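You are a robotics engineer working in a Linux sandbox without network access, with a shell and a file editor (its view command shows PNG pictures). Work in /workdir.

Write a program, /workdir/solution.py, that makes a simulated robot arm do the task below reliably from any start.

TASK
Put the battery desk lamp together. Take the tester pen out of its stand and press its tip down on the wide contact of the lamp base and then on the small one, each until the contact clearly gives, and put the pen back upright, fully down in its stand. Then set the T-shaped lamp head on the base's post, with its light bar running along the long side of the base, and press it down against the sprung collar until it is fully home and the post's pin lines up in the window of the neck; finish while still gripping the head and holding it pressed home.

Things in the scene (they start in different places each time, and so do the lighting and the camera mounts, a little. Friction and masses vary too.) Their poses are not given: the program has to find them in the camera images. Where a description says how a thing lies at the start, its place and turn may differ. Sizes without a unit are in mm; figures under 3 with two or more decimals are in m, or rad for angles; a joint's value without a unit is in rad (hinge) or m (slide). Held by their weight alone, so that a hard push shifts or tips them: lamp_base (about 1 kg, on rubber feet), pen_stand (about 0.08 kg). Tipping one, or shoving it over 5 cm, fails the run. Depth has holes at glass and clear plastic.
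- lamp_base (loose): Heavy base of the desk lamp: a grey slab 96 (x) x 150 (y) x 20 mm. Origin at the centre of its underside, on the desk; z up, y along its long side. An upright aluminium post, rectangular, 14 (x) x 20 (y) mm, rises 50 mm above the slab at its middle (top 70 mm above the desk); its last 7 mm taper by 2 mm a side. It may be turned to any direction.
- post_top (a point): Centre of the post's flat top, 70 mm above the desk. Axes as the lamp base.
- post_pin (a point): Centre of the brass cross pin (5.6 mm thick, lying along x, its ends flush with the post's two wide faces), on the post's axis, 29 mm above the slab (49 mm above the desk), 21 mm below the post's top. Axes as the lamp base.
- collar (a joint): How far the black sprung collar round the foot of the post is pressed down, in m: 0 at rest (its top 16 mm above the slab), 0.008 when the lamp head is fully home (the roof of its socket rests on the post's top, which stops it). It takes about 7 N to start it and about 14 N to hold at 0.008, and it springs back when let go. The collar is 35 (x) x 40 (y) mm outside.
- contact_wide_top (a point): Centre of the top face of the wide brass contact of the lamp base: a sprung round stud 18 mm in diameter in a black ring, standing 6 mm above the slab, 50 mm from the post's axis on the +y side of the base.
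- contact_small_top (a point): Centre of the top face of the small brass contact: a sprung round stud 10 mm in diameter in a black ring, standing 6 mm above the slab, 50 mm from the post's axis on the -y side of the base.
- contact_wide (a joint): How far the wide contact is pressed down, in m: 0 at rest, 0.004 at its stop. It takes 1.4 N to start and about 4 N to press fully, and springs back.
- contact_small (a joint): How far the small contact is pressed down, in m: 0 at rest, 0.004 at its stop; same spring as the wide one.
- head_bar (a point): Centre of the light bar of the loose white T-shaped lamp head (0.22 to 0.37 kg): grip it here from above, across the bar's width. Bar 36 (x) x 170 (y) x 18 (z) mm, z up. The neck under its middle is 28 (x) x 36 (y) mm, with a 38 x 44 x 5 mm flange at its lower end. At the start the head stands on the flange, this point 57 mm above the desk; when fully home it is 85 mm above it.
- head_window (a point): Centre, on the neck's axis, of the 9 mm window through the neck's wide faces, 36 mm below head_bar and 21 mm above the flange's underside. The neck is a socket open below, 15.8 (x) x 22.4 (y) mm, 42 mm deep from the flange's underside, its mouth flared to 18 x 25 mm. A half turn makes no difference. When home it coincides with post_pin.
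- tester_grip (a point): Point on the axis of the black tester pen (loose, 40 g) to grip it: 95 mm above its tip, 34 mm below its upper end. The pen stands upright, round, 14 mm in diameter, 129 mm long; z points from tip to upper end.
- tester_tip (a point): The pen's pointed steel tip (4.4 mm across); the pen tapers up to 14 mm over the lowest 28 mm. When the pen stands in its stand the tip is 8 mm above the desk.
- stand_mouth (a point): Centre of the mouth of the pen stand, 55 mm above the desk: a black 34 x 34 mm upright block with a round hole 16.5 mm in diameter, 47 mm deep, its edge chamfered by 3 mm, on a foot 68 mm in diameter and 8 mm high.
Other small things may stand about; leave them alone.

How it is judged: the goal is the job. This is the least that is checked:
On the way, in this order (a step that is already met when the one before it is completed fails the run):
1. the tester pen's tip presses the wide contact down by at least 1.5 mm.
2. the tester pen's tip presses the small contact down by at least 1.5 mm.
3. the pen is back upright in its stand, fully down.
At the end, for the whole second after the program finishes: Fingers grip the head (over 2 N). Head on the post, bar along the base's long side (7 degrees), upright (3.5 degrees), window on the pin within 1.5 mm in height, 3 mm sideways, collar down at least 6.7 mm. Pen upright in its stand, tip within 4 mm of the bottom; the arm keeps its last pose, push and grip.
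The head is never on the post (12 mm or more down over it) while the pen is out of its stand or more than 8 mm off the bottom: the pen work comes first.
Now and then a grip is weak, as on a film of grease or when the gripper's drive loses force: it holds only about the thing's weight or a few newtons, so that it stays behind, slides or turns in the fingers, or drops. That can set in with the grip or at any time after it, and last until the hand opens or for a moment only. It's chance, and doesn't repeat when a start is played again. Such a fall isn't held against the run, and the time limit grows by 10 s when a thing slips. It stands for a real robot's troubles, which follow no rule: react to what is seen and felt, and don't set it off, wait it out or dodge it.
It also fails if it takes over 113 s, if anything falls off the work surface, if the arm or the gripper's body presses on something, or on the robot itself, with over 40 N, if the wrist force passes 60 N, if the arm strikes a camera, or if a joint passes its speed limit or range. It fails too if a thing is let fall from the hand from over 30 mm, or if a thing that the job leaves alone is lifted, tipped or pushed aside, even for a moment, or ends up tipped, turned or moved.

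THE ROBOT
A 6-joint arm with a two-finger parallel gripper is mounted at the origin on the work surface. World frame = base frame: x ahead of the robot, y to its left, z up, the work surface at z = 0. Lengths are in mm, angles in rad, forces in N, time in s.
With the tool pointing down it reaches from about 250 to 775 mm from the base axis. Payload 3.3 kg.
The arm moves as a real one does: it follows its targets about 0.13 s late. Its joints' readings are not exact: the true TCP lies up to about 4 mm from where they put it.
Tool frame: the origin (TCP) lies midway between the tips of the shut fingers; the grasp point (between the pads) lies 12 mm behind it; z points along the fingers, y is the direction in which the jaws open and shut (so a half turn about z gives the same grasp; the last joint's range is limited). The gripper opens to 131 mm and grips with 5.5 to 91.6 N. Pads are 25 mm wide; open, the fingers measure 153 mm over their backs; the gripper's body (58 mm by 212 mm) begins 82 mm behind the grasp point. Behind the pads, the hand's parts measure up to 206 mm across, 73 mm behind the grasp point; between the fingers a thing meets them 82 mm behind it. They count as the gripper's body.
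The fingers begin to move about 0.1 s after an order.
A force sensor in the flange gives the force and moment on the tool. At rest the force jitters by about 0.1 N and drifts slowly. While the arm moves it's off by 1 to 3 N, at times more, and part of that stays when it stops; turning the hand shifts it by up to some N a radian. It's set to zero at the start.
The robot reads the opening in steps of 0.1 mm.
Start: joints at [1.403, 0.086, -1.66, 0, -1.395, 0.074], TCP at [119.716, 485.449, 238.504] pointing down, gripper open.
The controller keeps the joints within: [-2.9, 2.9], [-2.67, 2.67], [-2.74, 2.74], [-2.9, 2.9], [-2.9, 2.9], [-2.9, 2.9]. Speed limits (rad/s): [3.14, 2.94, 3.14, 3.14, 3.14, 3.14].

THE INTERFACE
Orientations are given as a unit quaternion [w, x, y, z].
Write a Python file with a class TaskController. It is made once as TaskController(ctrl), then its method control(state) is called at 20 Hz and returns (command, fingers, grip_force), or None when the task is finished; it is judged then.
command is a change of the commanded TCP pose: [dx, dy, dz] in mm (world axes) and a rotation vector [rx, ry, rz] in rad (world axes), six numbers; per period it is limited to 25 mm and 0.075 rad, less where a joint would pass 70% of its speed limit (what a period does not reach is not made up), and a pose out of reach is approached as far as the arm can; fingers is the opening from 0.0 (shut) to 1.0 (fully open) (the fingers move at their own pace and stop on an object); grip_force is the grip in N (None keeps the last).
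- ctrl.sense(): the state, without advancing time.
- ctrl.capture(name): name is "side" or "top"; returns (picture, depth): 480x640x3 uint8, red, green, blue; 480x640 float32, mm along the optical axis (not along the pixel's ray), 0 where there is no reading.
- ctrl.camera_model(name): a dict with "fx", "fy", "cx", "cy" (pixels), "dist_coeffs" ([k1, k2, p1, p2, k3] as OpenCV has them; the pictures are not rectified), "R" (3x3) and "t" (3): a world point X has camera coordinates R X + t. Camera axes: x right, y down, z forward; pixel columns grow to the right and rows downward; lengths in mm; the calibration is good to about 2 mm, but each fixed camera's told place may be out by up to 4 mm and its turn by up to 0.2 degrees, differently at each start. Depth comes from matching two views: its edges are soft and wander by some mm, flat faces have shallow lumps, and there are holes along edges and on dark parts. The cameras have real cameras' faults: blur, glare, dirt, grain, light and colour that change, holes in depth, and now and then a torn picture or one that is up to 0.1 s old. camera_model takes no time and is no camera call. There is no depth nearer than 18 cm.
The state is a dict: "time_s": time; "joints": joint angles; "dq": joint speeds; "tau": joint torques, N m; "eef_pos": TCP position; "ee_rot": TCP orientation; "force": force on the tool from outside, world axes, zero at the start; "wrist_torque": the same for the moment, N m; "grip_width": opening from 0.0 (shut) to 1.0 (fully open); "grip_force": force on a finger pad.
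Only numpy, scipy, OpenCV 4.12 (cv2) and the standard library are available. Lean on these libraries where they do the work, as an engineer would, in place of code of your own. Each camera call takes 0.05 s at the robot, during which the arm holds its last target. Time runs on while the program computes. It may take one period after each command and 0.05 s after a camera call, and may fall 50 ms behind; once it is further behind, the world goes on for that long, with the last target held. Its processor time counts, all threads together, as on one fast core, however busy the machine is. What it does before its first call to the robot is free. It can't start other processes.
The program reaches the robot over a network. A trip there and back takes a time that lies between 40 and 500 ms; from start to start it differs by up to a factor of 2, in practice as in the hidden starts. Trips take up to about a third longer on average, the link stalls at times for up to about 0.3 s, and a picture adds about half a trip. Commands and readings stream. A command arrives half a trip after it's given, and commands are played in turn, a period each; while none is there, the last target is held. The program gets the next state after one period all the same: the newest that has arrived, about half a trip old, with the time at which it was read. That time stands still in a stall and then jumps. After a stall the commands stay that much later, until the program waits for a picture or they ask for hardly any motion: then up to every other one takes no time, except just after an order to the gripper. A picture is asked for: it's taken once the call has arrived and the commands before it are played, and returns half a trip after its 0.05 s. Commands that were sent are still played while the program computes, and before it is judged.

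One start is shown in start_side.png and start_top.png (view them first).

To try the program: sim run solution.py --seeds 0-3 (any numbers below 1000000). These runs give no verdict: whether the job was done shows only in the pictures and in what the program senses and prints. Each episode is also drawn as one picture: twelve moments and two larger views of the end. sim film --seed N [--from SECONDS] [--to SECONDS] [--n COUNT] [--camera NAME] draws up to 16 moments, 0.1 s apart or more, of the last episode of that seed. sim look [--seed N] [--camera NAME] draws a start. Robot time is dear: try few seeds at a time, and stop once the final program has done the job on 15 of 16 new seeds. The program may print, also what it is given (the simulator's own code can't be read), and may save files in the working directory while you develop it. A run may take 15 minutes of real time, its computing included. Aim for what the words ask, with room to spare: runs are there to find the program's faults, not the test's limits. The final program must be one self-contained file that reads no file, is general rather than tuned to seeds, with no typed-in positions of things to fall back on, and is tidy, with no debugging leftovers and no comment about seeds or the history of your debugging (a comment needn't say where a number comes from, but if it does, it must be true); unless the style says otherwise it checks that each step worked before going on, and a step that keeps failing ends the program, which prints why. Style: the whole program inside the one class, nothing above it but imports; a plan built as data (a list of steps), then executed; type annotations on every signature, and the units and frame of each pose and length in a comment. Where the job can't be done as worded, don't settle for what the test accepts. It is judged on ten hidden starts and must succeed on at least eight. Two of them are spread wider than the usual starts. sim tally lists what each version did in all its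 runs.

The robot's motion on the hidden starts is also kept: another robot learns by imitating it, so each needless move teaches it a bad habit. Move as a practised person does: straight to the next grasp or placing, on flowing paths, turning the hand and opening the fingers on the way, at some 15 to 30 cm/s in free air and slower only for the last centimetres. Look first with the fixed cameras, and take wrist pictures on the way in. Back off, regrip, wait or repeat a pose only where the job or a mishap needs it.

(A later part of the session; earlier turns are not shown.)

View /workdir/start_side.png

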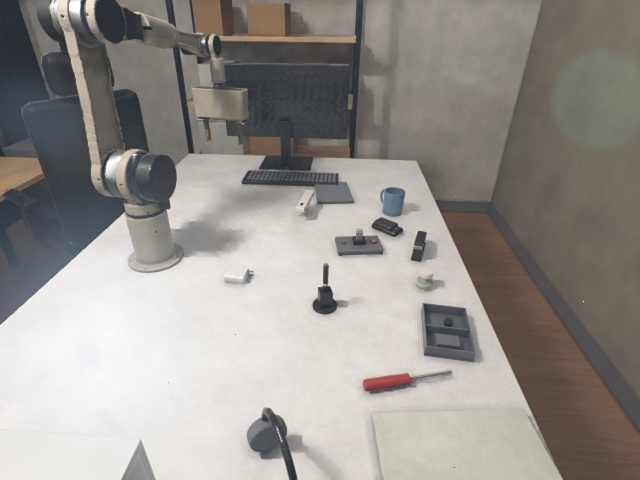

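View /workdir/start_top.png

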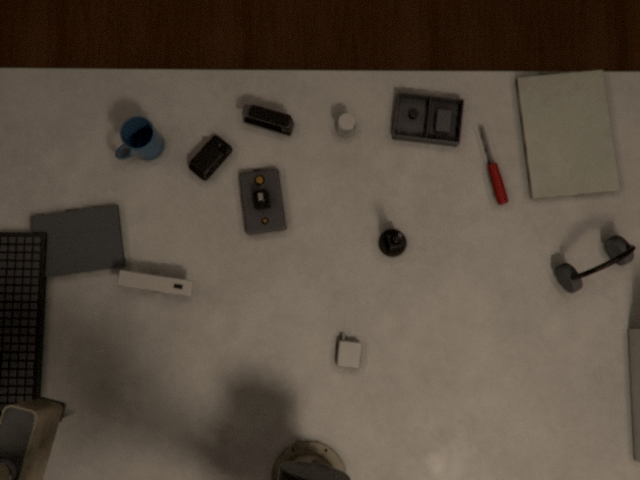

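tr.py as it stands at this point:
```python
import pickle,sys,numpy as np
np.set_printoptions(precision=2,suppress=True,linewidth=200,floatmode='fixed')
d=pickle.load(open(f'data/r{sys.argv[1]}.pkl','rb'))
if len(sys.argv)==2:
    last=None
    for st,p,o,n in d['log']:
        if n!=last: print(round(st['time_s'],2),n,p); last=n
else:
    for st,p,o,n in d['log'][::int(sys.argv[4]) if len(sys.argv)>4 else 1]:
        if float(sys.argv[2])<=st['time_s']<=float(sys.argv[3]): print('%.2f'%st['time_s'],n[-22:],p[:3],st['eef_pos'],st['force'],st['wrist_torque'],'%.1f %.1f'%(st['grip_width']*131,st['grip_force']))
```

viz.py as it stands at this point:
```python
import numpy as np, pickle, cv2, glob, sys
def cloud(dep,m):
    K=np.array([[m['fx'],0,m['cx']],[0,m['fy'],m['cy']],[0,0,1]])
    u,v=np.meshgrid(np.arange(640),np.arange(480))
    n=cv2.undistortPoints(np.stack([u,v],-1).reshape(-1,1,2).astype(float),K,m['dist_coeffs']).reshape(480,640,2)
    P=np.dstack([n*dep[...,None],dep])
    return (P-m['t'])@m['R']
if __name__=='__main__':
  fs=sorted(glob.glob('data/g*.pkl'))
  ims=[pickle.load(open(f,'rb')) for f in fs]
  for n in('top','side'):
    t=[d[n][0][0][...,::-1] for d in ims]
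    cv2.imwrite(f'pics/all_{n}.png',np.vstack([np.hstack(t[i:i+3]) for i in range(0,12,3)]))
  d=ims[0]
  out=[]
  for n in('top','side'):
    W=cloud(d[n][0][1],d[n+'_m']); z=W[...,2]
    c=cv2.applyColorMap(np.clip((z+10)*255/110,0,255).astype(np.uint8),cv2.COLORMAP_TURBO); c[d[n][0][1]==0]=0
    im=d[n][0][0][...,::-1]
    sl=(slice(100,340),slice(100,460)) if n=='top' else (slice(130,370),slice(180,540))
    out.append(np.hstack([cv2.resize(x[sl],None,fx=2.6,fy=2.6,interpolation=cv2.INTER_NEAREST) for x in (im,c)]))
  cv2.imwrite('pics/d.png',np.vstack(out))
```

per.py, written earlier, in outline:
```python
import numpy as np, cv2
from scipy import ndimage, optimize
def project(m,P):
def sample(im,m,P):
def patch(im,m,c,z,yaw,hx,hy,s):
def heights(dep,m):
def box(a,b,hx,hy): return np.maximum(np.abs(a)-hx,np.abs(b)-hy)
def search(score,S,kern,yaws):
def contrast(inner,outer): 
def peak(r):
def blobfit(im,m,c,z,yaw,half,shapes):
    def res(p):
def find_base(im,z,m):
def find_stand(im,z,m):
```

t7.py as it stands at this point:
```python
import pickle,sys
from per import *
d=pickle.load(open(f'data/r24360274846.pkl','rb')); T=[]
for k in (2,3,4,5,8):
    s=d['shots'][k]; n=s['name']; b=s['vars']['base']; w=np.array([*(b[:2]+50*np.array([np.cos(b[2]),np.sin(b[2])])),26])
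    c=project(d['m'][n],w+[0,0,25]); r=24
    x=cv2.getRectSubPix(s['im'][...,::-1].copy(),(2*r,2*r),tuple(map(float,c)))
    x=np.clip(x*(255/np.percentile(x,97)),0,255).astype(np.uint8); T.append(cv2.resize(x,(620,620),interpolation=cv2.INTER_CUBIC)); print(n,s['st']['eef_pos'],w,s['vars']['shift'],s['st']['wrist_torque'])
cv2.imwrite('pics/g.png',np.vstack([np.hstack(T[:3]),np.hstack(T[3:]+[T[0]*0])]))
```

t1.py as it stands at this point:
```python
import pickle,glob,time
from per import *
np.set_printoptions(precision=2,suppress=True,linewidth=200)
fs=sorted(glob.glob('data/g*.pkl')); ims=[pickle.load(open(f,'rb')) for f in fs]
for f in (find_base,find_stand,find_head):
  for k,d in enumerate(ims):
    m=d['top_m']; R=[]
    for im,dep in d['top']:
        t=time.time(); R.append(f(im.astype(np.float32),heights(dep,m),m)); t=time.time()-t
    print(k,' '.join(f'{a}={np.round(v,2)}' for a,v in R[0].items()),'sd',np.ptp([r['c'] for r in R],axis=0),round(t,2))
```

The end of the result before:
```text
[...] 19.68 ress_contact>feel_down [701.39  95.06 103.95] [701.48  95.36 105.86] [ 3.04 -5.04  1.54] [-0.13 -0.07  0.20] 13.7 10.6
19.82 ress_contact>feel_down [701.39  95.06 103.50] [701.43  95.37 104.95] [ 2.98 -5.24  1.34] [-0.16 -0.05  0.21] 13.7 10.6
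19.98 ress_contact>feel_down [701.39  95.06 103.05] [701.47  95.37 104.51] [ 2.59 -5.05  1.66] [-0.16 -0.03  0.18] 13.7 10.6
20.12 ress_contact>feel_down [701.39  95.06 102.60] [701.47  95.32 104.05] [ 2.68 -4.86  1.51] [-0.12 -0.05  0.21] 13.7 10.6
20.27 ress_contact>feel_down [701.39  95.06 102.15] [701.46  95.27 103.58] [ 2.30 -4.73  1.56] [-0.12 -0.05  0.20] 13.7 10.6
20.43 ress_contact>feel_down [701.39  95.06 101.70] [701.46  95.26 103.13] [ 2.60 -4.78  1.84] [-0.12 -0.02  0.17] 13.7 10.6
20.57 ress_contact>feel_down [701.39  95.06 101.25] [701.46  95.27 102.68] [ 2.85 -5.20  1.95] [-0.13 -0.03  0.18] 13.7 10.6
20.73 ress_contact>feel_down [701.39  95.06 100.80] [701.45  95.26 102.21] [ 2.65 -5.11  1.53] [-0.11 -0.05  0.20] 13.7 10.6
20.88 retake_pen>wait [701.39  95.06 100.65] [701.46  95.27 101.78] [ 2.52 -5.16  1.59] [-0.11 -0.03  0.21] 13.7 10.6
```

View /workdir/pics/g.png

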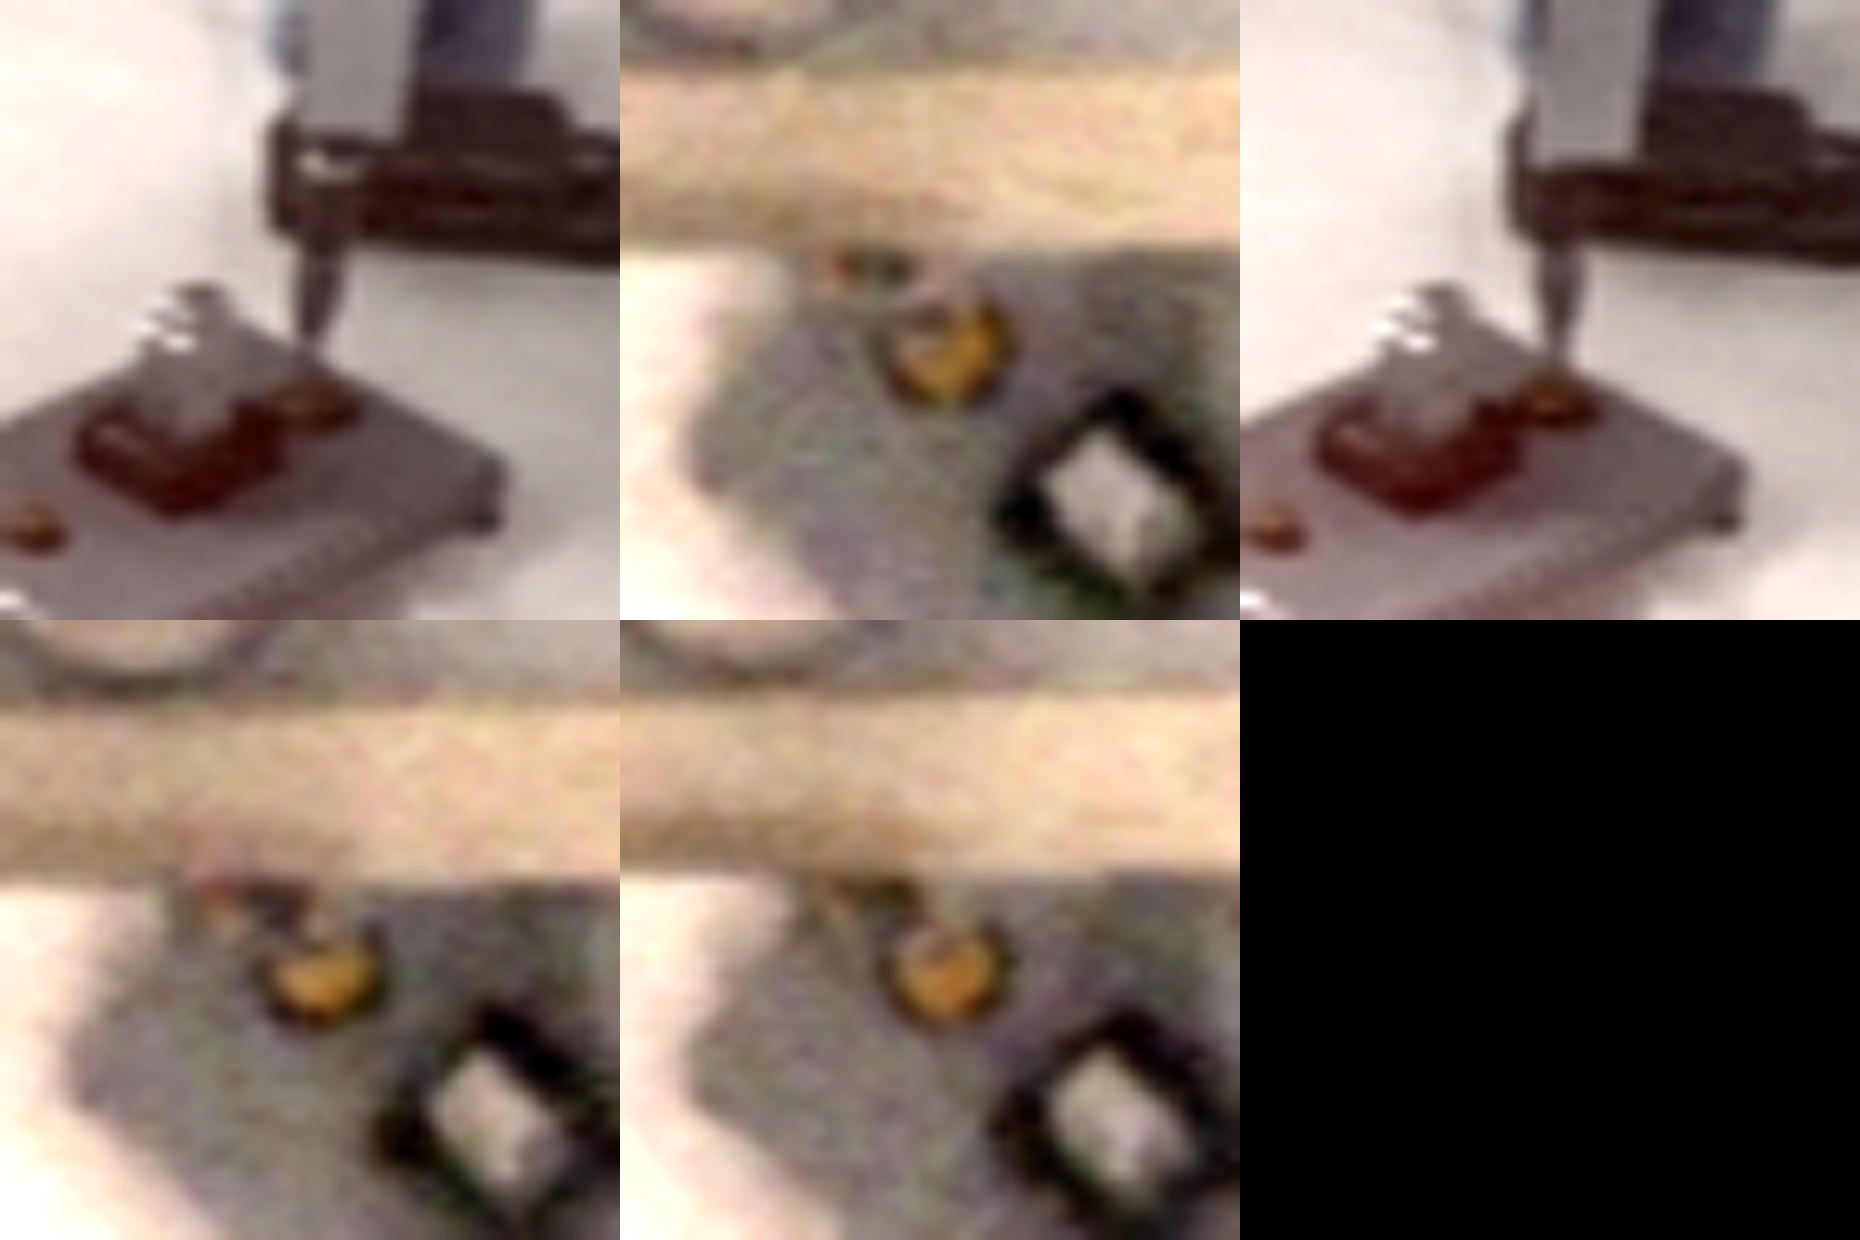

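```bash
cd /workdir; python3 tr.py 24360274846 9.5 10.1; echo; python3 tr.py 24360274846 34.6 35.7;echo; python3 tr.py 24360274846 37.5 39.3;  python3 tr.py 24360274846 | sed -n 18,50p
```

```text
9.52 ress_contact>feel_down [701.39  95.06 108.50] [702.08  95.16 114.68] [ 2.67 -5.65 -0.07] [-0.18 -0.07  0.20] 13.4 18.0
9.57 ress_contact>feel_down [701.39  95.06 108.00] [701.90  95.22 113.50] [ 3.25 -4.95 -0.05] [-0.17 -0.07  0.19] 13.4 18.0
9.62 ress_contact>feel_down [701.39  95.06 107.50] [701.75  95.26 112.35] [ 3.04 -5.29  0.21] [-0.18 -0.08  0.20] 13.4 18.0
9.67 ress_contact>feel_down [701.39  95.06 107.00] [701.61  95.29 111.32] [ 3.31 -5.46 -0.20] [-0.18 -0.08  0.20] 13.4 18.0
9.72 ress_contact>feel_down [701.39  95.06 106.50] [701.53  95.30 110.49] [ 2.81 -5.32 -0.66] [-0.17 -0.06  0.20] 13.4 18.0
9.77 ress_contact>feel_down [701.39  95.06 106.00] [701.52  95.33 109.89] [ 2.61 -5.40  1.13] [-0.19 -0.07  0.20] 13.4 18.0
9.82 ress_contact>feel_down [701.39  95.06 105.50] [701.59  95.35 109.44] [ 2.53 -5.29  1.50] [-0.20 -0.04  0.20] 13.4 18.0
9.87 ress_contact>feel_down [701.39  95.06 105.00] [701.66  95.38 109.04] [ 2.41 -5.14  1.78] [-0.21 -0.04  0.18] 13.4 18.0
9.92 ress_contact>feel_down [701.39  95.06 104.85] [701.69  95.39 108.60] [ 2.33 -5.12  2.24] [-0.22 -0.02  0.20] 13.4 18.0
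9.97 ress_contact>feel_down [701.39  95.06 104.70] [701.69  95.39 108.09] [ 2.43 -5.13  2.59] [-0.22 -0.03  0.18] 13.4 18.0
10.02 ress_contact>feel_down [701.39  95.06 106.46] [701.74  95.38 107.69] [ 2.77 -5.13  7.62] [-0.21 -0.02  0.18] 13.4 18.0
10.07 retake_pen>wait [701.39  95.06 106.46] [701.98  95.43 107.62] [ 2.21 -5.23  8.99] [-0.24  0.06  0.17] 13.4 18.0

34.60 ress_contact>feel_down [701.39  95.06 113.20] [701.61  94.44 122.49] [ 3.15 -5.20 -1.44] [-0.13 -0.08  0.18] 13.4 18.0
34.65 ress_contact>feel_down [701.39  95.06 112.40] [702.61  94.78 121.02] [ 3.02 -4.56 -0.20] [-0.15 -0.11  0.17] 13.4 18.0
34.70 ress_contact>feel_down [701.39  95.06 111.60] [702.96  94.89 119.85] [ 3.45 -4.55  0.03] [-0.16 -0.09  0.19] 13.4 18.0
34.75 ress_contact>feel_down [701.39  95.06 110.80] [702.81  94.92 118.76] [ 2.95 -5.14 -0.32] [-0.16 -0.06  0.18] 13.4 18.0
34.80 ress_contact>feel_down [701.39  95.06 110.00] [702.52  94.92 117.77] [ 2.59 -5.35 -0.82] [-0.16 -0.06  0.20] 13.4 18.0
34.85 ress_contact>feel_down [701.39  95.06 109.50] [702.32  95.00 116.85] [ 2.63 -5.21 -0.04] [-0.16 -0.06  0.19] 13.4 18.0
34.90 ress_contact>feel_down [701.39  95.06 109.00] [702.17  95.04 115.80] [ 3.07 -4.89 -0.23] [-0.17 -0.08  0.20] 13.4 18.0
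34.95 ress_contact>feel_down [701.39  95.06 108.50] [702.04  95.14 114.71] [ 2.62 -5.08 -0.26] [-0.15 -0.07  0.21] 13.4 18.0
35.00 ress_contact>feel_down [701.39  95.06 108.00] [701.90  95.19 113.49] [ 2.75 -5.04 -0.03] [-0.18 -0.08  0.20] 13.4 18.0
35.05 ress_contact>feel_down [701.39  95.06 107.50] [701.74  95.23 112.35] [ 2.90 -5.33  0.48] [-0.16 -0.06  0.21] 13.4 18.0
35.10 ress_contact>feel_down [701.39  95.06 107.00] [701.61  95.26 111.33] [ 3.19 -4.89  0.22] [-0.16 -0.07  0.19] 13.4 18.0
35.15 ress_contact>feel_down [701.39  95.06 106.50] [701.51  95.30 110.48] [ 3.15 -4.88 -0.15] [-0.15 -0.07  0.18] 13.4 18.0
35.20 ress_contact>feel_down [701.39  95.06 106.00] [701.48  95.31 109.82] [ 2.75 -5.17  0.01] [-0.17 -0.09  0.19] 13.4 18.0
35.25 ress_contact>feel_down [701.39  95.06 105.50] [701.48  95.35 109.24] [ 2.99 -5.12  0.66] [-0.17 -0.05  0.19] 13.4 18.0
35.30 ress_contact>feel_down [701.39  95.06 105.00] [701.52  95.36 108.82] [ 2.76 -4.55  1.26] [-0.18 -0.03  0.18] 13.4 18.0
35.35 ress_contact>feel_down [701.39  95.06 104.85] [701.58  95.34 108.45] [ 2.71 -4.96  1.52] [-0.15 -0.01  0.17] 13.4 18.0
35.40 ress_contact>feel_down [701.39  95.06 104.70] [701.64  95.30 108.04] [ 2.57 -4.79  1.61] [-0.13  0.01  0.19] 13.4 18.0
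35.45 ress_contact>feel_down [701.39  95.06 104.55] [701.63  95.32 107.53] [ 2.87 -4.70  2.20] [-0.13  0.03  0.20] 13.4 18.0
35.50 ress_contact>feel_down [701.39  95.06 104.40] [701.62  95.30 107.02] [ 2.58 -4.60  2.44] [-0.15  0.04  0.18] 13.4 18.0
35.55 ress_contact>feel_down [701.39  95.06 105.29] [701.61  95.28 106.52] [ 1.99 -5.13  5.79] [-0.12  0.16  0.18] 13.4 18.0
35.60 ss_contact>travel>move [701.39  95.06 105.31] [701.67  95.32 106.46] [ 2.04 -4.88  7.81] [-0.15  0.22  0.19] 13.4 18.0

37.51 ress_contact>feel_down [632.10  23.77 111.60] [633.63  25.43 120.34] [ 2.50 -5.45  0.36] [-0.17 -0.07  0.19] 13.4 18.0
37.56 ress_contact>feel_down [632.10  23.77 110.80] [633.50  25.15 118.76] [ 2.43 -5.06 -0.22] [-0.17 -0.06  0.18] 13.4 18.0
37.61 ress_contact>feel_down [632.10  23.77 110.00] [633.26  24.86 117.42] [ 2.90 -4.61  0.11] [-0.17 -0.05  0.18] 13.4 18.0
37.66 ress_contact>feel_down [632.10  23.77 109.50] [633.06  24.63 116.31] [ 2.78 -4.96  0.12] [-0.16 -0.09  0.21] 13.4 18.0
37.71 ress_contact>feel_down [632.10  23.77 109.00] [632.93  24.43 115.26] [ 2.60 -5.39  0.23] [-0.19 -0.07  0.19] 13.4 18.0
37.76 ress_contact>feel_down [632.10  23.77 108.50] [632.79  24.28 114.20] [ 3.48 -5.10 -0.24] [-0.16 -0.08  0.19] 13.4 18.0
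37.81 ress_contact>feel_down [632.10  23.77 108.00] [632.64  24.14 113.15] [ 3.03 -5.39 -0.20] [-0.16 -0.09  0.20] 13.4 18.0
37.86 ress_contact>feel_down [632.10  23.77 107.50] [632.51  24.04 112.12] [ 3.44 -5.24  0.01] [-0.17 -0.07  0.20] 13.4 18.0
37.91 ress_contact>feel_down [632.10  23.77 107.00] [632.37  23.98 111.20] [ 2.90 -5.14 -0.83] [-0.16 -0.07  0.19] 13.4 18.0
37.96 ress_contact>feel_down [632.10  23.77 106.50] [632.28  23.93 110.43] [ 2.77 -4.76  0.11] [-0.17 -0.08  0.21] 13.4 18.0
38.01 ress_contact>feel_down [632.10  23.77 106.00] [632.25  23.87 109.80] [ 3.01 -5.22  0.01] [-0.17 -0.09  0.20] 13.4 18.0
38.06 ress_contact>feel_down [632.10  23.77 105.50] [632.25  23.88 109.24] [ 2.95 -5.04  0.19] [-0.16 -0.07  0.20] 13.4 18.0
38.11 ress_contact>feel_down [632.10  23.77 105.00] [632.27  23.88 108.80] [ 2.86 -5.12  1.44] [-0.16 -0.02  0.20] 13.4 18.0
38.16 ress_contact>feel_down [632.10  23.77 104.85] [632.33  23.86 108.42] [ 2.67 -4.92  1.68] [-0.13 -0.01  0.20] 13.4 18.0
38.21 ress_contact>feel_down [632.10  23.77 104.70] [632.34  23.87 107.95] [ 2.47 -4.98  1.25] [-0.14  0.00  0.20] 13.4 18.0
38.26 ress_contact>feel_down [632.10  23.77 104.55] [632.37  23.86 107.49] [ 2.79 -5.17  2.01] [-0.14  0.01  0.21] 13.4 18.0
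38.31 ress_contact>feel_down [632.10  23.77 104.40] [632.36  23.86 106.97] [ 2.54 -5.00  2.24] [-0.14  0.02  0.19] 13.4 18.0
38.36 ress_contact>feel_down [632.10  23.77 104.25] [632.33  23.87 106.46] [ 1.99 -5.44  4.77] [-0.15  0.11  0.18] 13.4 18.0
38.41 ress_contact>feel_down [632.10  23.77 105.04] [632.38  23.86 106.28] [ 1.83 -5.09  7.26] [-0.19  0.18  0.18] 13.4 18.0
38.46 stow_pen>travel>move [632.10  23.77 105.06] [632.51  23.86 106.23] [ 1.87 -5.36  7.63] [-0.17  0.24  0.20] 13.4 18.0
38.51 stow_pen>travel>move [632.10  23.77 105.13] [632.62  23.87 106.19] [ 1.48 -5.04  7.96] [-0.19  0.26  0.18] 13.4 18.0
38.56 stow_pen>travel>move [632.10  23.77 105.30] [632.68  23.86 106.16] [ 1.31 -5.04  7.85] [-0.18  0.30  0.18] 13.4 18.0
38.61 stow_pen>travel>move [632.10  23.77 105.60] [632.76  23.87 106.15] [ 1.36 -4.90  8.40] [-0.18  0.30  0.18] 13.4 18.0
38.66 stow_pen>travel>move [632.10  23.77 106.03] [632.76  23.88 106.17] [ 1.35 -5.28  8.51] [-0.17  0.31  0.19] 13.4 18.0
38.71 stow_pen>travel>move [632.10  23.77 106.71] [632.76  23.86 106.17] [ 1.43 -5.06  8.44] [-0.20  0.29  0.19] 13.4 18.0
38.76 stow_pen>travel>move [632.10  23.77 107.99] [632.74  23.87 106.15] [ 1.10 -5.24  8.65] [-0.17  0.32  0.19] 13.4 18.0
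38.81 stow_pen>travel>move [632.10  23.77 110.27] [632.74  23.87 106.15] [ 1.47 -5.17  8.54] [-0.17  0.31  0.19] 13.4 18.0
38.86 stow_pen>travel>move [631.89  23.47 113.69] [632.74  23.89 106.15] [ 1.47 -5.40  8.63] [-0.17  0.30  0.18] 13.4 18.0
38.91 stow_pen>travel>move [631.00  22.15 117.92] [632.75  23.87 106.14] [ 1.47 -5.02  8.42] [-0.17  0.31  0.20] 13.4 18.0
38.96 stow_pen>travel>move [628.84  18.98 122.30] [632.74  23.89 106.15] [ 1.27 -5.13  8.54] [-0.18  0.29  0.21] 13.4 18.0
39.01 stow_pen>travel>move [625.05  13.42 126.16] [632.75  23.88 106.17] [ 1.37 -5.20  8.77] [-0.18  0.31  0.19] 13.4 18.0
39.06 stow_pen>travel>move [619.65   5.47 129.11] [632.62  23.86 106.17] [ 1.89 -4.59  8.12] [-0.15  0.18  0.18] 13.4 18.0
39.11 stow_pen>travel>move [612.99  -4.32 131.23] [631.56  23.72 106.26] [ 2.62 -4.35  3.07] [-0.04 -0.20  0.20] 13.4 18.0
39.16 stow_pen>travel>move [605.64 -15.12 132.90] [630.15  23.11 107.36] [ 3.44 -3.99  1.61] [-0.07 -0.24  0.20] 13.4 18.0
39.21 stow_pen>travel>move [598.09 -26.21 134.44] [628.49  21.56 110.39] [ 2.40 -4.33 -1.52] [-0.06 -0.07  0.20] 13.4 18.0
39.26 stow_pen>travel>move [590.55 -37.30 135.99] [627.62  18.66 115.73] [ 2.97 -2.73 -0.18] [-0.03 -0.12  0.19] 13.4 18.0
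24.69 retake_pen>wait [ 485.29 -192.02  125.86    0.00    0.00]
25.09 retake_pen>stow_pen>travel>move [ 485.29 -192.02  125.87    0.00    0.00]
26.7 retake_pen>stow_pen>feel_down [ 485.29 -192.02  130.25    0.00    0.00]
30.7 retake_pen>stow_pen>release [ 485.29 -192.02   81.80    0.00    0.00]
31.0 retake_pen>take_pen>move [ 485.29 -192.02   81.97    0.00    0.00]
31.45 retake_pen>take_pen>close_on [ 485.29 -192.02   91.00    0.00    0.00]
31.85 press_wide>press_contact>travel>move [ 485.29 -192.02   91.02    0.00    0.00]
34.6 press_wide>press_contact>feel_down [701.39  95.06 113.20   0.00   0.00]
35.6 press_small>press_contact>travel>move [701.39  95.06 105.31   0.00   0.00]
37.41 press_small>press_contact>feel_down [632.10  23.77 113.20   0.00   0.00]
38.46 stow_pen>travel>move [632.10  23.77 105.06   0.00   0.00]
40.51 stow_pen>feel_down [ 485.29 -192.02  130.25    0.00    0.00]
42.16 stow_pen>release [ 485.29 -192.02   89.69    0.00    0.00]
42.46 take_head>travel>move [ 485.29 -192.02   89.71    0.00    0.00]
46.01 take_head>wait [460.16 349.06  43.00   0.36   0.00]
46.16 take_head>close_on [460.16 349.06  43.00   0.36   0.00]
46.56 mount_head>travel>move [460.16 349.06  43.02   0.36   0.00]
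48.71 mount_head>wait [667.58  59.44 127.00   0.78   0.00]
48.86 mount_head>move [667.58  59.43 126.95   0.78   0.00]
50.02 mount_head>feel_down [666.35  57.41 115.50   0.78   0.00]
51.87 press_head>feel_down [666.35  57.41  80.25   0.78   0.00]
53.32 press_head>wait [665.64  57.66  69.42   0.78   0.00]
53.72  [665.64  57.66  69.42   0.78   0.00]
```

```bash
cd /workdir; cat > t8.py <<'E'
import pickle,sys,glob,numpy as np,itertools
np.set_printoptions(precision=1,suppress=True,linewidth=220)
for f in sorted(glob.glob('data/r*.pkl'))[int(sys.argv[1]):]:
    d=pickle.load(open(f,'rb'))
    for n,g in itertools.groupby(d['log'],lambda x:x[3]):
        if n.endswith('press_contact>feel_down'):
            g=list(g); z=np.array([x[0]['eef_pos'][2] for x in g]); F=np.array([x[0]['force'][2] for x in g]); F-=np.median(F[(z>z[-1]+5)&(z<z[-1]+14)])
            print(f[-8:-4],n[6:11],g[-1][1][:2],round(z[-1],1),' '.join('%.1f:%.1f'%(a-z[-1],b) for a,b in zip(z,F) if a<z[-1]+5.2))
E
python3 t8.py 0
```

```text
1400 wide> [668.8 -81. ] 105.9 4.7:-0.0 4.1:1.1 3.6:1.9 3.2:2.0 2.8:2.5 2.4:2.2 1.8:3.0 1.3:3.3 0.8:3.4 0.3:3.3 0.0:6.5
1400 small [614.    2.6] 105.9 5.1:-0.2 4.5:0.1 4.0:1.3 3.6:1.2 3.3:1.8 2.8:2.6 2.3:2.2 1.8:2.8 1.3:3.2 0.8:3.4 0.4:3.8 0.0:6.2
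1456 wide> [552.5  57.5] 105.9 4.7:0.3 4.1:1.5 3.7:1.9 3.3:2.3 2.8:2.5 2.3:2.7 1.9:2.9 1.3:3.8 0.8:3.6 0.4:3.8 0.0:5.9
1456 small [601.5 -29.7] 105.9 5.0:-0.1 4.5:-0.1 4.0:1.4 3.6:1.8 3.3:2.0 2.8:2.0 2.3:2.5 1.8:2.9 1.3:3.1 0.9:3.7 0.4:3.9 0.0:6.3
8972 wide> [ 553.8 -101.4] 105.7 5.0:0.4 4.5:-0.3 4.0:1.3 3.5:2.2 3.1:2.0 2.6:2.4 2.2:2.8 1.6:3.4 1.2:3.5 0.7:3.8 0.2:4.3 0.0:7.3
8972 small [543.5  -1.9] 105.7 4.8:-0.1 4.4:-0.3 3.9:1.0 3.5:1.8 3.2:1.7 2.6:2.3 2.1:2.5 1.7:2.6 1.2:3.3 0.7:3.4 0.2:4.0 0.0:7.0
8709 wide> [552.3  58.3] 105.8 5.1:-0.2 4.4:-0.0 3.9:1.2 3.4:1.7 3.0:2.5 2.5:2.7 2.0:2.6 1.5:2.9 1.1:3.2 0.5:3.2 0.1:5.2 0.0:7.3
8709 small [601.7 -29.1] 105.9 4.9:-0.5 4.2:1.1 3.7:1.5 3.3:1.7 2.8:2.2 2.5:2.6 1.9:2.7 1.4:3.3 0.9:3.8 0.4:3.9 0.0:5.6
9609 wide> [670.6 -78.8] 105.9 5.1:-0.6 4.3:-0.4 3.8:0.9 3.4:1.3 3.0:1.8 2.6:2.0 2.0:2.1 1.5:2.9 1.0:3.3 0.5:3.4 0.1:4.8 0.0:6.9
9609 small [614.4   3.3] 105.9 5.0:-0.3 4.2:-0.5 3.8:1.1 3.3:1.3 2.9:1.8 2.5:2.4 1.9:3.0 1.5:3.3 0.9:3.5 0.4:4.1 0.0:5.8
0739 wide> [554.2 -99.4] 105.8 4.7:-0.4 4.1:1.0 3.6:1.3 3.2:2.0 2.8:1.9 2.2:2.2 1.7:2.4 1.3:3.3 0.7:3.8 0.2:4.1 0.0:6.7
0739 small [544.   -0.6] 105.7 4.6:-0.7 4.1:1.3 3.6:2.2 3.2:2.6 2.7:2.5 2.3:2.8 1.7:3.4 1.2:3.7 0.7:3.4 0.3:4.0 0.0:7.0
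9392 wide> [622.  -87.6] 105.9 4.7:0.4 4.1:2.2 3.6:1.9 3.2:2.4 2.8:2.7 2.3:2.6 1.8:2.9 1.3:3.8 0.8:3.7 0.3:4.1 0.0:6.7
9392 small [652.7   6.5] 105.9 4.5:-0.0 3.9:1.9 3.5:1.8 3.2:2.3 2.7:2.1 2.3:2.7 1.7:3.0 1.2:3.3 0.7:3.6 0.2:4.2 0.0:6.9
1076 wide> [685.1  19.7] 105.4 4.7:0.1 4.2:0.8 3.7:1.5 3.3:1.5 2.9:2.4 2.5:2.3 1.9:2.9 1.3:3.4 0.9:3.6 0.4:3.6 0.1:4.1 0.0:6.1
1076 small [637.1 106.5] 105.3 4.9:0.7 4.2:0.5 3.8:2.1 3.4:2.3 3.0:2.9 2.6:2.6 2.1:3.4 1.6:3.5 1.1:4.1 0.7:3.8 0.3:4.4 0.1:4.4 0.0:6.5
4846 wide> [701.4  95.1] 107.7 4.7:0.4 3.6:-0.1 2.8:-0.5 2.2:1.3 1.8:1.6 1.3:1.9 0.9:2.4 0.4:2.7 0.0:7.8
4846 wide> [701.4  95.1] 102.1 4.9:1.6 4.4:1.5 3.8:1.3 3.4:1.0 3.0:1.2 2.9:1.0 2.7:1.2 2.6:1.2 2.4:1.4 2.3:1.4 2.1:1.3 2.0:1.2 1.8:1.5 1.7:1.4 1.5:1.3 1.4:1.3 1.2:1.2 1.1:1.6 0.9:1.3 0.7:1.5 0.6:1.7 0.5:1.2 0.3:1.2 0.1:1.2 0.0:1.3
4846 wide> [701.4  95.1] 106.5 4.8:0.4 4.0:-0.0 3.3:0.1 2.7:0.8 2.3:1.4 1.9:1.7 1.5:1.7 1.0:2.3 0.5:2.6 0.0:5.9
4846 small [632.1  23.8] 106.3 4.9:-0.8 4.2:0.1 3.5:-0.0 3.0:0.2 2.5:1.4 2.1:1.7 1.7:1.2 1.2:2.0 0.7:2.2 0.2:4.8 0.0:7.2
6456 wide> [567.3  86.5] 106.0 5.0:0.1 4.2:0.5 3.7:1.8 3.3:2.0 2.8:2.3 2.4:2.4 1.9:2.7 1.3:3.1 0.8:3.7 0.3:3.3 0.0:6.9
6456 small [470.8  64.9] 105.9 5.0:-0.2 4.4:0.1 3.8:1.5 3.3:2.1 2.9:2.6 2.4:2.4 1.9:2.6 1.4:3.4 0.8:3.3 0.3:3.6 0.0:7.2
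4644 wide> [555.2 -25.5] 105.9 5.1:-0.5 4.4:-0.6 3.8:0.9 3.3:1.7 2.9:1.6 2.4:2.3 1.8:2.7 1.3:3.3 0.8:3.5 0.3:3.7 0.0:6.6
4644 small [455.8 -11.1] 105.7 4.9:-0.1 4.3:1.2 3.9:1.6 3.5:1.5 3.5:1.5 3.5:1.5 3.5:1.5 3.5:1.5 1.2:3.5 1.0:3.5 1.0:3.5 1.0:3.4 0.9:3.5 0.7:3.7 0.4:3.9 0.4:3.9 0.0:9.1
```

```bash
cd /workdir; cat solution.py > ex2.py; cat >> ex2.py <<'E'
_B=TaskController
class TaskController(_B):
    def _execute(self):
        self.pose=self._measured_pose()
        yield from self._survey(); yield from self._take_pen()
        top=self.reach+self.CONTACT_TOP
        for k,o in enumerate([(0,0),(4,0),(8,0),(-4,0),(-8,0),(0,4),(0,8),(0,-4),(0,-8)]):
            p=self._pose_over(self._contact(1)+o,top+5,0.)
            if k==0: yield from self._travel(p,15,18)
            else: yield from self._move([(self.pose+[0,0,3,0,0],8),(self.pose+[0,0,9,0,0],20),(p,20)])
            yield from self._wait(.5)
            t=yield from self._feel_down([(top-4,8.)],top+3,top-8,5.5)
            print(o,' '.join('%.1f:%.1f'%(z-top,f) for z,f in t if z<top+2))
E
sim run ex2.py --seeds 6-6
```

```text
seed 6: ran (37.08 s, 0.64 s of it while the program computed)
  peaks (forces smoothed over 0.04 s; joint_speed as a share of its limit): {'wrist_N': 10.32, 'joint_speed': 0.25}
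  printed:
    hand [-1.5  1.4] [1.62 1.22]
    (0, 0) 1.9:0.1 1.5:0.1 1.2:1.6 0.9:1.2 0.6:1.7 0.2:2.5 -0.1:2.6 -0.5:2.8 -1.0:3.0 -1.3:7.1
    (4, 0) 1.7:0.1 1.0:1.1 0.5:1.1 0.2:1.6 -0.3:2.1 -0.6:2.4 -1.1:2.9 -1.3:7.8
    (8, 0) 1.6:-0.2 1.0:1.2 0.6:2.0 0.2:2.4 -0.2:2.8 -0.6:2.9 -1.1:3.4 -1.3:8.0
    (-4, 0) 1.2:1.3 0.4:1.6 -0.1:2.5 -0.7:2.8 -1.2:4.7 -1.4:8.7
    (-8, 0) 1.2:1.2 0.4:1.2 -0.2:1.6 -0.7:1.6 -1.3:2.4 -1.6:5.5
    (0, 4) 1.7:-0.1 1.1:1.3 0.6:1.6 0.2:1.9 -0.1:2.3 -0.6:1.9 -1.0:2.7 -1.3:7.8
    (0, 8) 1.5:-0.2 0.7:1.6 -0.0:1.9 -0.6:2.6 -1.1:3.0 -1.5:7.0
    (0, -4) 1.2:1.1 0.5:2.3 -0.1:2.8 -0.7:2.9 -1.2:4.8 -1.4:8.9
    (0, -8) 1.5:0.2 0.7:1.2 0.0:1.9 -0.5:2.4 -1.1:2.7 -1.4:7.6
seed 6 drawn, picture: /workdir/pics/film_27_6.png
1 run
```

```bash
cd /workdir; cat > t9.py <<'E'
import pickle,sys,glob,numpy as np,cv2
from scipy import optimize
from viz import cloud
from per import project
np.set_printoptions(precision=1,suppress=True,linewidth=220)
T=[]
for f in sorted(glob.glob('data/r*.pkl')):
    d=pickle.load(open(f,'rb')); row=[]
    for s in d['shots']:
        v=s['vars']; p=v['pose']
        if not(120<p[2]<135 and v['reach']<50 and v['reach']>0):continue
        P=cloud(s['dep'],d['m'][s['name']]); ok=s['dep']>0
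        near=ok&(np.linalg.norm(P[...,:2]-p[:2],axis=2)<300)&(abs(P[...,2])<12); P[...,2]-=np.median(P[near][:,2]); P=P[ok]
        ax=np.array([[np.cos(p[3]),np.sin(p[3])],[-np.sin(p[3]),np.cos(p[3])]])
        L=np.column_stack([(P[:,:2]-p[:2]-v['shift'])@ax.T,P[:,2]-(p[2]-43+66)])
        k=(abs(L[:,1])<14)&(abs(L[:,0])>22)&(abs(L[:,0])<78)&(abs(L[:,2]+10)<40); Q=L[k]
        r=optimize.least_squares(lambda x:Q[:,2]-x[0]-x[1]*Q[:,0],[np.median(Q[:,2]),0],loss='cauchy',f_scale=2)
        print(f[-8:-4],s['name'],round(p[3],2),(Q[:,0]<0).sum(),(Q[:,0]>0).sum(),'dz %.1f tilt %.1f'%(r.x[0],np.degrees(r.x[1])), np.median(Q[Q[:,0]<0,2]).round(1),np.median(Q[Q[:,0]>0,2]).round(1))
        im=np.zeros((200,480,3),np.uint8)
        for q in L[(abs(L[:,1])<22)&(abs(L[:,0])<118)&(abs(L[:,2]+15)<48)]: cv2.circle(im,(int(240+2*q[0]),int(70-2*q[2])),1,(255,255,255) if abs(q[1])<14 else (0,0,255),-1)
        cv2.line(im,(70,70),(410,70),(0,255,0)); cv2.putText(im,f[-8:-4]+s['name'],(0,15),0,.5,(0,255,255)); T.append(im)
T+=[T[0]*0]*(-len(T)%4)
cv2.imwrite('pics/g.png',np.vstack([np.hstack(T[i:i+4]) for i in range(0,len(T),4)]))
E
python3 t9.py 2>&1 | grep -v Warn
```

View /workdir/pics/g.png

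```text
  return _methods._mean(a, axis=axis, dtype=dtype,
  ret = ret.dtype.type(ret / rcount)
1400 top 2.15 22 106 dz 5.4 tilt -0.5 7.8 4.8
1400 side 2.15 110 38 dz 1.0 tilt 4.3 -3.9 2.9
1456 top 2.08 180 132 dz -1.5 tilt 0.5 -2.3 -1.9
1456 side 2.08 134 38 dz -4.6 tilt 0.1 -5.1 -14.8
8972 top 1.67 197 0 dz 24.2 tilt 21.2 1.5 nan
8972 side 1.67 110 68 dz -0.8 tilt 0.9 -1.7 -0.2
8709 side 2.08 118 40 dz -4.2 tilt 0.4 -5.2 -4.4
8709 top 2.08 151 127 dz -4.2 tilt 0.6 -5.0 -4.3
9609 side 2.15 124 20 dz 1.9 tilt 6.0 -4.4 5.1
9609 top 2.15 23 89 dz 4.9 tilt 0.9 4.0 4.8
0739 side 1.67 111 72 dz -1.7 tilt 0.3 -1.9 -1.8
0739 top 1.67 152 0 dz 13.4 tilt 13.6 -2.0 nan
9392 side -1.89 33 91 dz -11.2 tilt -3.1 -10.5 -14.4
9392 top -1.89 0 241 dz -16.9 tilt -1.5 nan -18.1
1076 side -1.06 28 86 dz -5.8 tilt 1.4 -6.6 -5.6
1076 top -1.06 182 120 dz -3.3 tilt -0.9 -2.3 -4.8
4846 side 0.78 104 48 dz -4.7 tilt 3.1 -8.3 -1.0
4846 top 0.78 315 0 dz 1.8 tilt 2.9 -1.3 nan
6456 side 0.22 88 88 dz -5.8 tilt 1.0 -7.0 -5.6
6456 top 0.22 133 0 dz 1.5 tilt 5.7 -2.1 nan
4644 side -0.15 59 59 dz -3.7 tilt 0.6 -9.6 -5.1
4644 top -0.15 341 2 dz -3.6 tilt -2.1 -2.1 5.1
```

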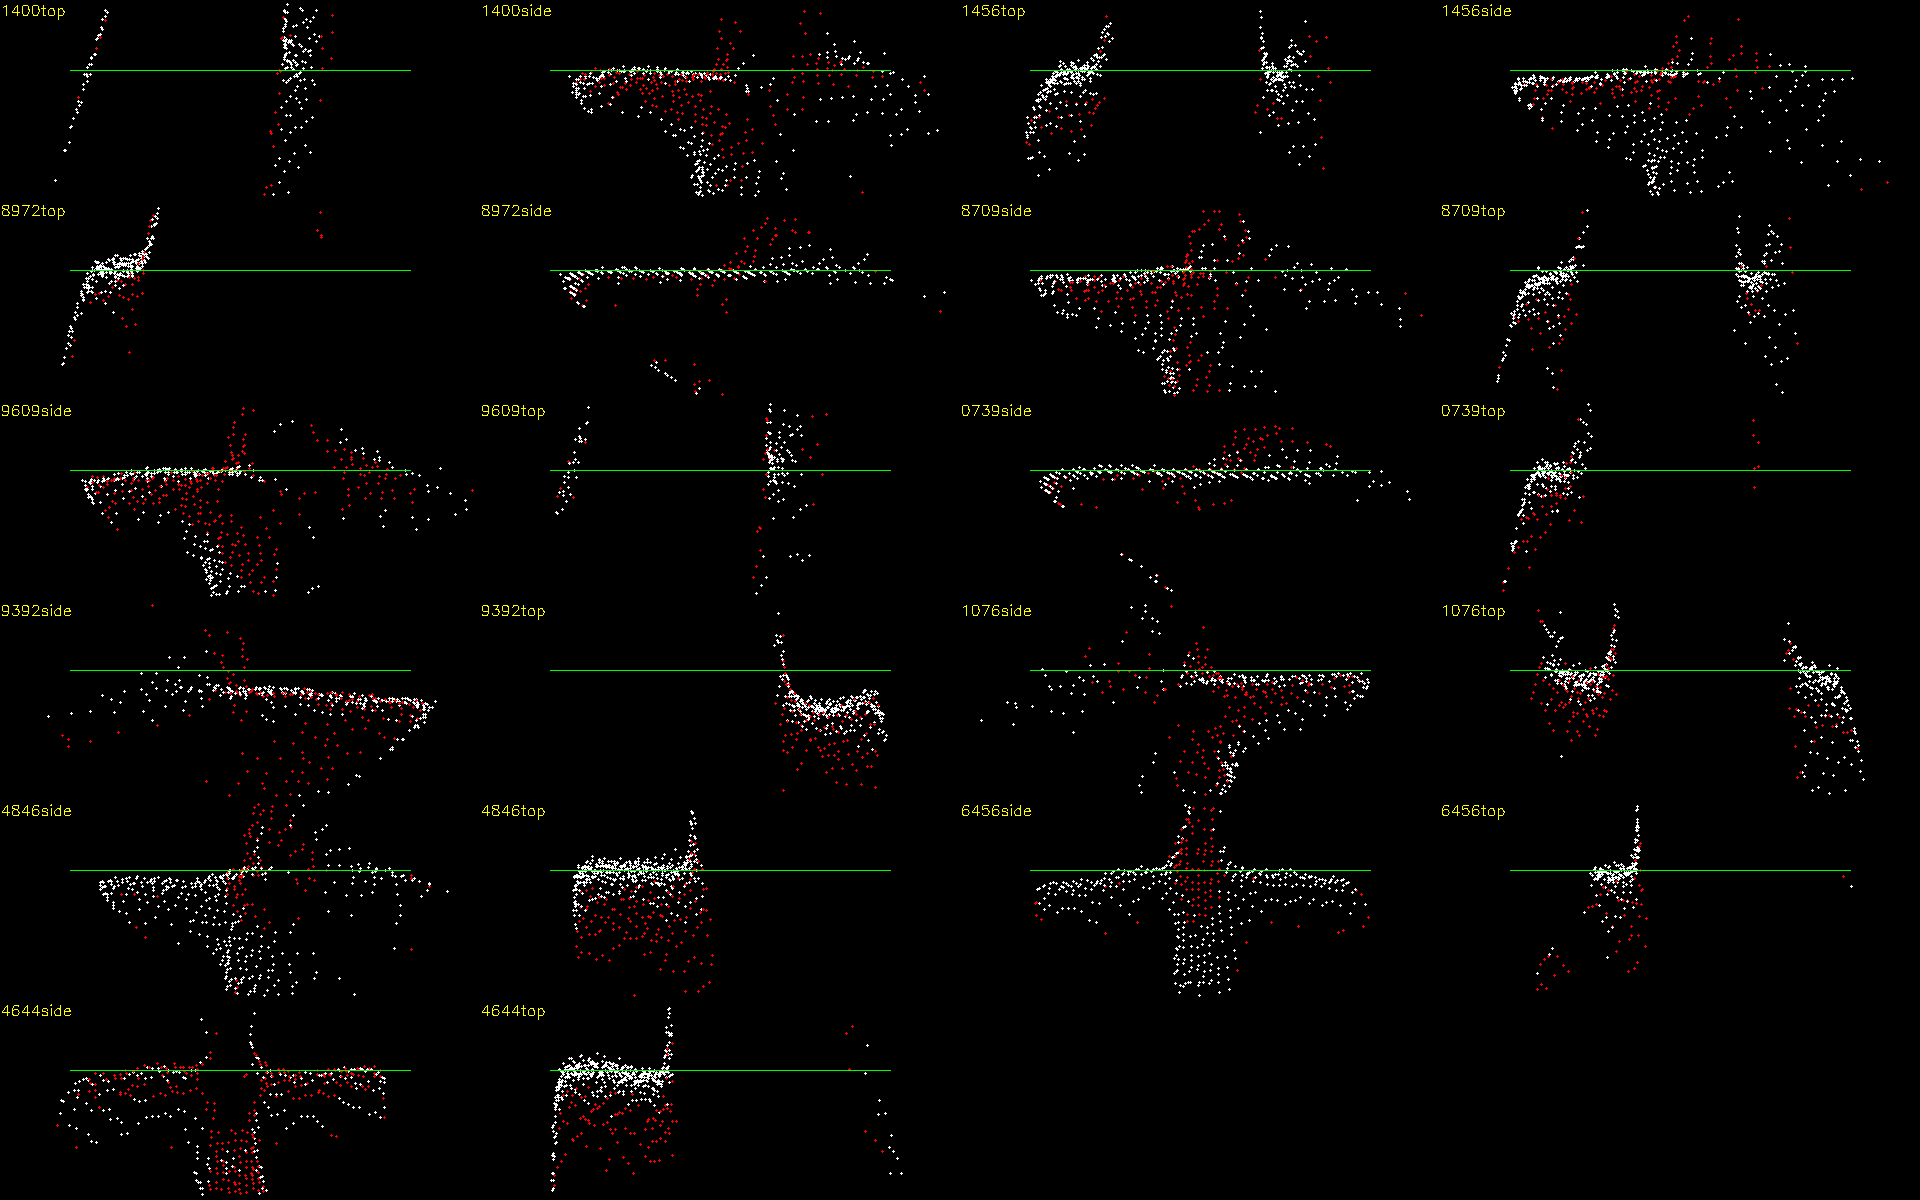

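```bash
cd /workdir; cat > t10.py <<'E'
import pickle,glob
from per import *
np.set_printoptions(precision=1,suppress=True,linewidth=220)
for k,f in enumerate(sorted(glob.glob('data/g*.pkl'))):
    d=pickle.load(open(f,'rb'))
    for n in('top','side'):
        g=[x[0].astype(np.float32).mean(2) for x in d[n]]
        for i in(1,2):
            s=np.array([cv2.phaseCorrelate(g[0][r:r+60].copy(),g[i][r:r+60].copy(),cv2.createHanningWindow((640,60),cv2.CV_32F))[0] for r in range(30,420,60)])
            if abs(s).max()>.6: print(k,n,i,s.T)
for f in sorted(glob.glob('data/r*.pkl')):
    d=pickle.load(open(f,'rb')); m=d['m']['top']; o=[]
    for s in d['shots']:
        if s['name']!='top':continue
        c=d['shots'][1]['vars']['stand']; h=heights(s['dep'],m)
        o.append('%s %.0f/%.0f'%(d['log'][min(s['i'],len(d['log'])-1)][3][:10],patch(h,m,c,120,0,14,14,2.).max(),np.mean(patch((s['dep']>0).astype(np.float32),m,c,120,0,14,14,2.))*100))
    print(f[-8:-4],o)
E
python3 t10.py
```

```text
0 top 1 [[-0.9  0.   0.   0.  -0.1 -0.   0. ]
 [ 0.   0.  -0.   0.  -0.   0.  -0.1]]
0 top 2 [[ 0.8  0.   0.1 -0.  -0.   0.   0.1]
 [ 0.  -0.   0.  -0.   0.   0.   0. ]]
2 top 1 [[-4.   0.  -0.   0.   0.   0.   0. ]
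 [-0.3  0.   0.  -0.1 -0.  -0.1  0. ]]
2 top 2 [[ 4.9 -0.   0.  -0.   0.   0.  -0. ]
 [-0.   0.   0.  -0.  -0.  -0.   0. ]]
3 top 1 [[ 0.7  0.  -0.   0.  -0.  -0.  -0. ]
 [ 0.  -0.  -0.   0.   0.  -0.   0. ]]
6 top 1 [[ 0.7  0.   0.  -0.  -0.  -0.1 -0.1]
 [-0.1  0.   0.   0.   0.   0.1 -0.1]]
6 top 2 [[ 1.9  0.   0.  -0.  -0.  -0.1  0. ]
 [-0.6 -0.1  0.  -0.  -0.   0.1 -0.1]]
7 top 1 [[-3.8 -0.  -0.   0.   0.  -0.   0. ]
 [-0.2 -0.   0.1 -0.   0.   0.   0. ]]
7 top 2 [[ 1.  -0.   0.  -0.   0.  -0.1  0.1]
 [ 0.1  0.  -0.  -0.1 -0.  -0.1  0.1]]
8 top 1 [[ 0.8 -0.   0.   0.1 -0.   0.   0. ]
 [-0.   0.  -0.1  0.  -0.   0.1 -0. ]]
8 top 2 [[ 0.9  0.1  0.  -0.  -0.  -0.   0. ]
 [ 0.1  0.   0.   0.  -0.   0.  -0.1]]
1275 ['take_pen>m 104/49', 'take_pen>m 349/70', ' 290/73']
1400 ['take_pen>m 106/63', 'take_pen>m 359/72', 'press_wide 46/92', 'seat_head> 107/70', 'seat_head> 106/72']
1456 ['take_pen>m 106/73', 'take_pen>m 354/67', 'press_wide 501/58', 'seat_head> 106/71', 'seat_head> 106/70']
8972 ['take_pen>m 89/46', 'take_pen>m 358/45', 'press_wide 42/100', 'seat_head> 103/60', 'seat_head> 106/75', ' 113/36']
8709 ['take_pen>t 106/73', 'take_pen>m 357/78', 'press_smal 474/62', 'take_head> 107/65', 'mount_head 108/72']
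9609 ['take_pen>t 106/63', 'take_pen>m 360/69', 'press_smal 44/91', 'take_head> 94/53', 'mount_head 96/48']
0739 ['take_pen>t 89/46', 'take_pen>m 358/45', 'press_smal 42/91', 'take_head> 117/53', 'mount_head 107/68']
9392 ['take_pen>t 104/49', 'take_pen>m 347/76', 'press_smal 46/93', 'take_head> 104/69', 'mount_head 82/64']
1076 ['take_pen>t 110/51', 'take_pen>m 354/84', 'press_smal 43/96', 'take_head> 103/69', 'mount_head 109/50']
4846 ['take_pen>t 106/96', 'take_pen>m 549/58', 'retake_pen 45/77', 'retake_pen 47/84', 'retake_pen 519/54', 'press_smal 49/90', 'take_head> 101/90', 'mount_head 105/65']
6456 ['take_pen>t 100/93', 'take_pen>m 553/100', 'press_smal 44/73', 'take_head> 113/57', 'mount_head 104/64']
4644 ['take_pen>t 115/52', 'take_pen>m 359/86', 'press_smal 49/92', 'take_head> 109/54', 'mount_head 209/66']
```

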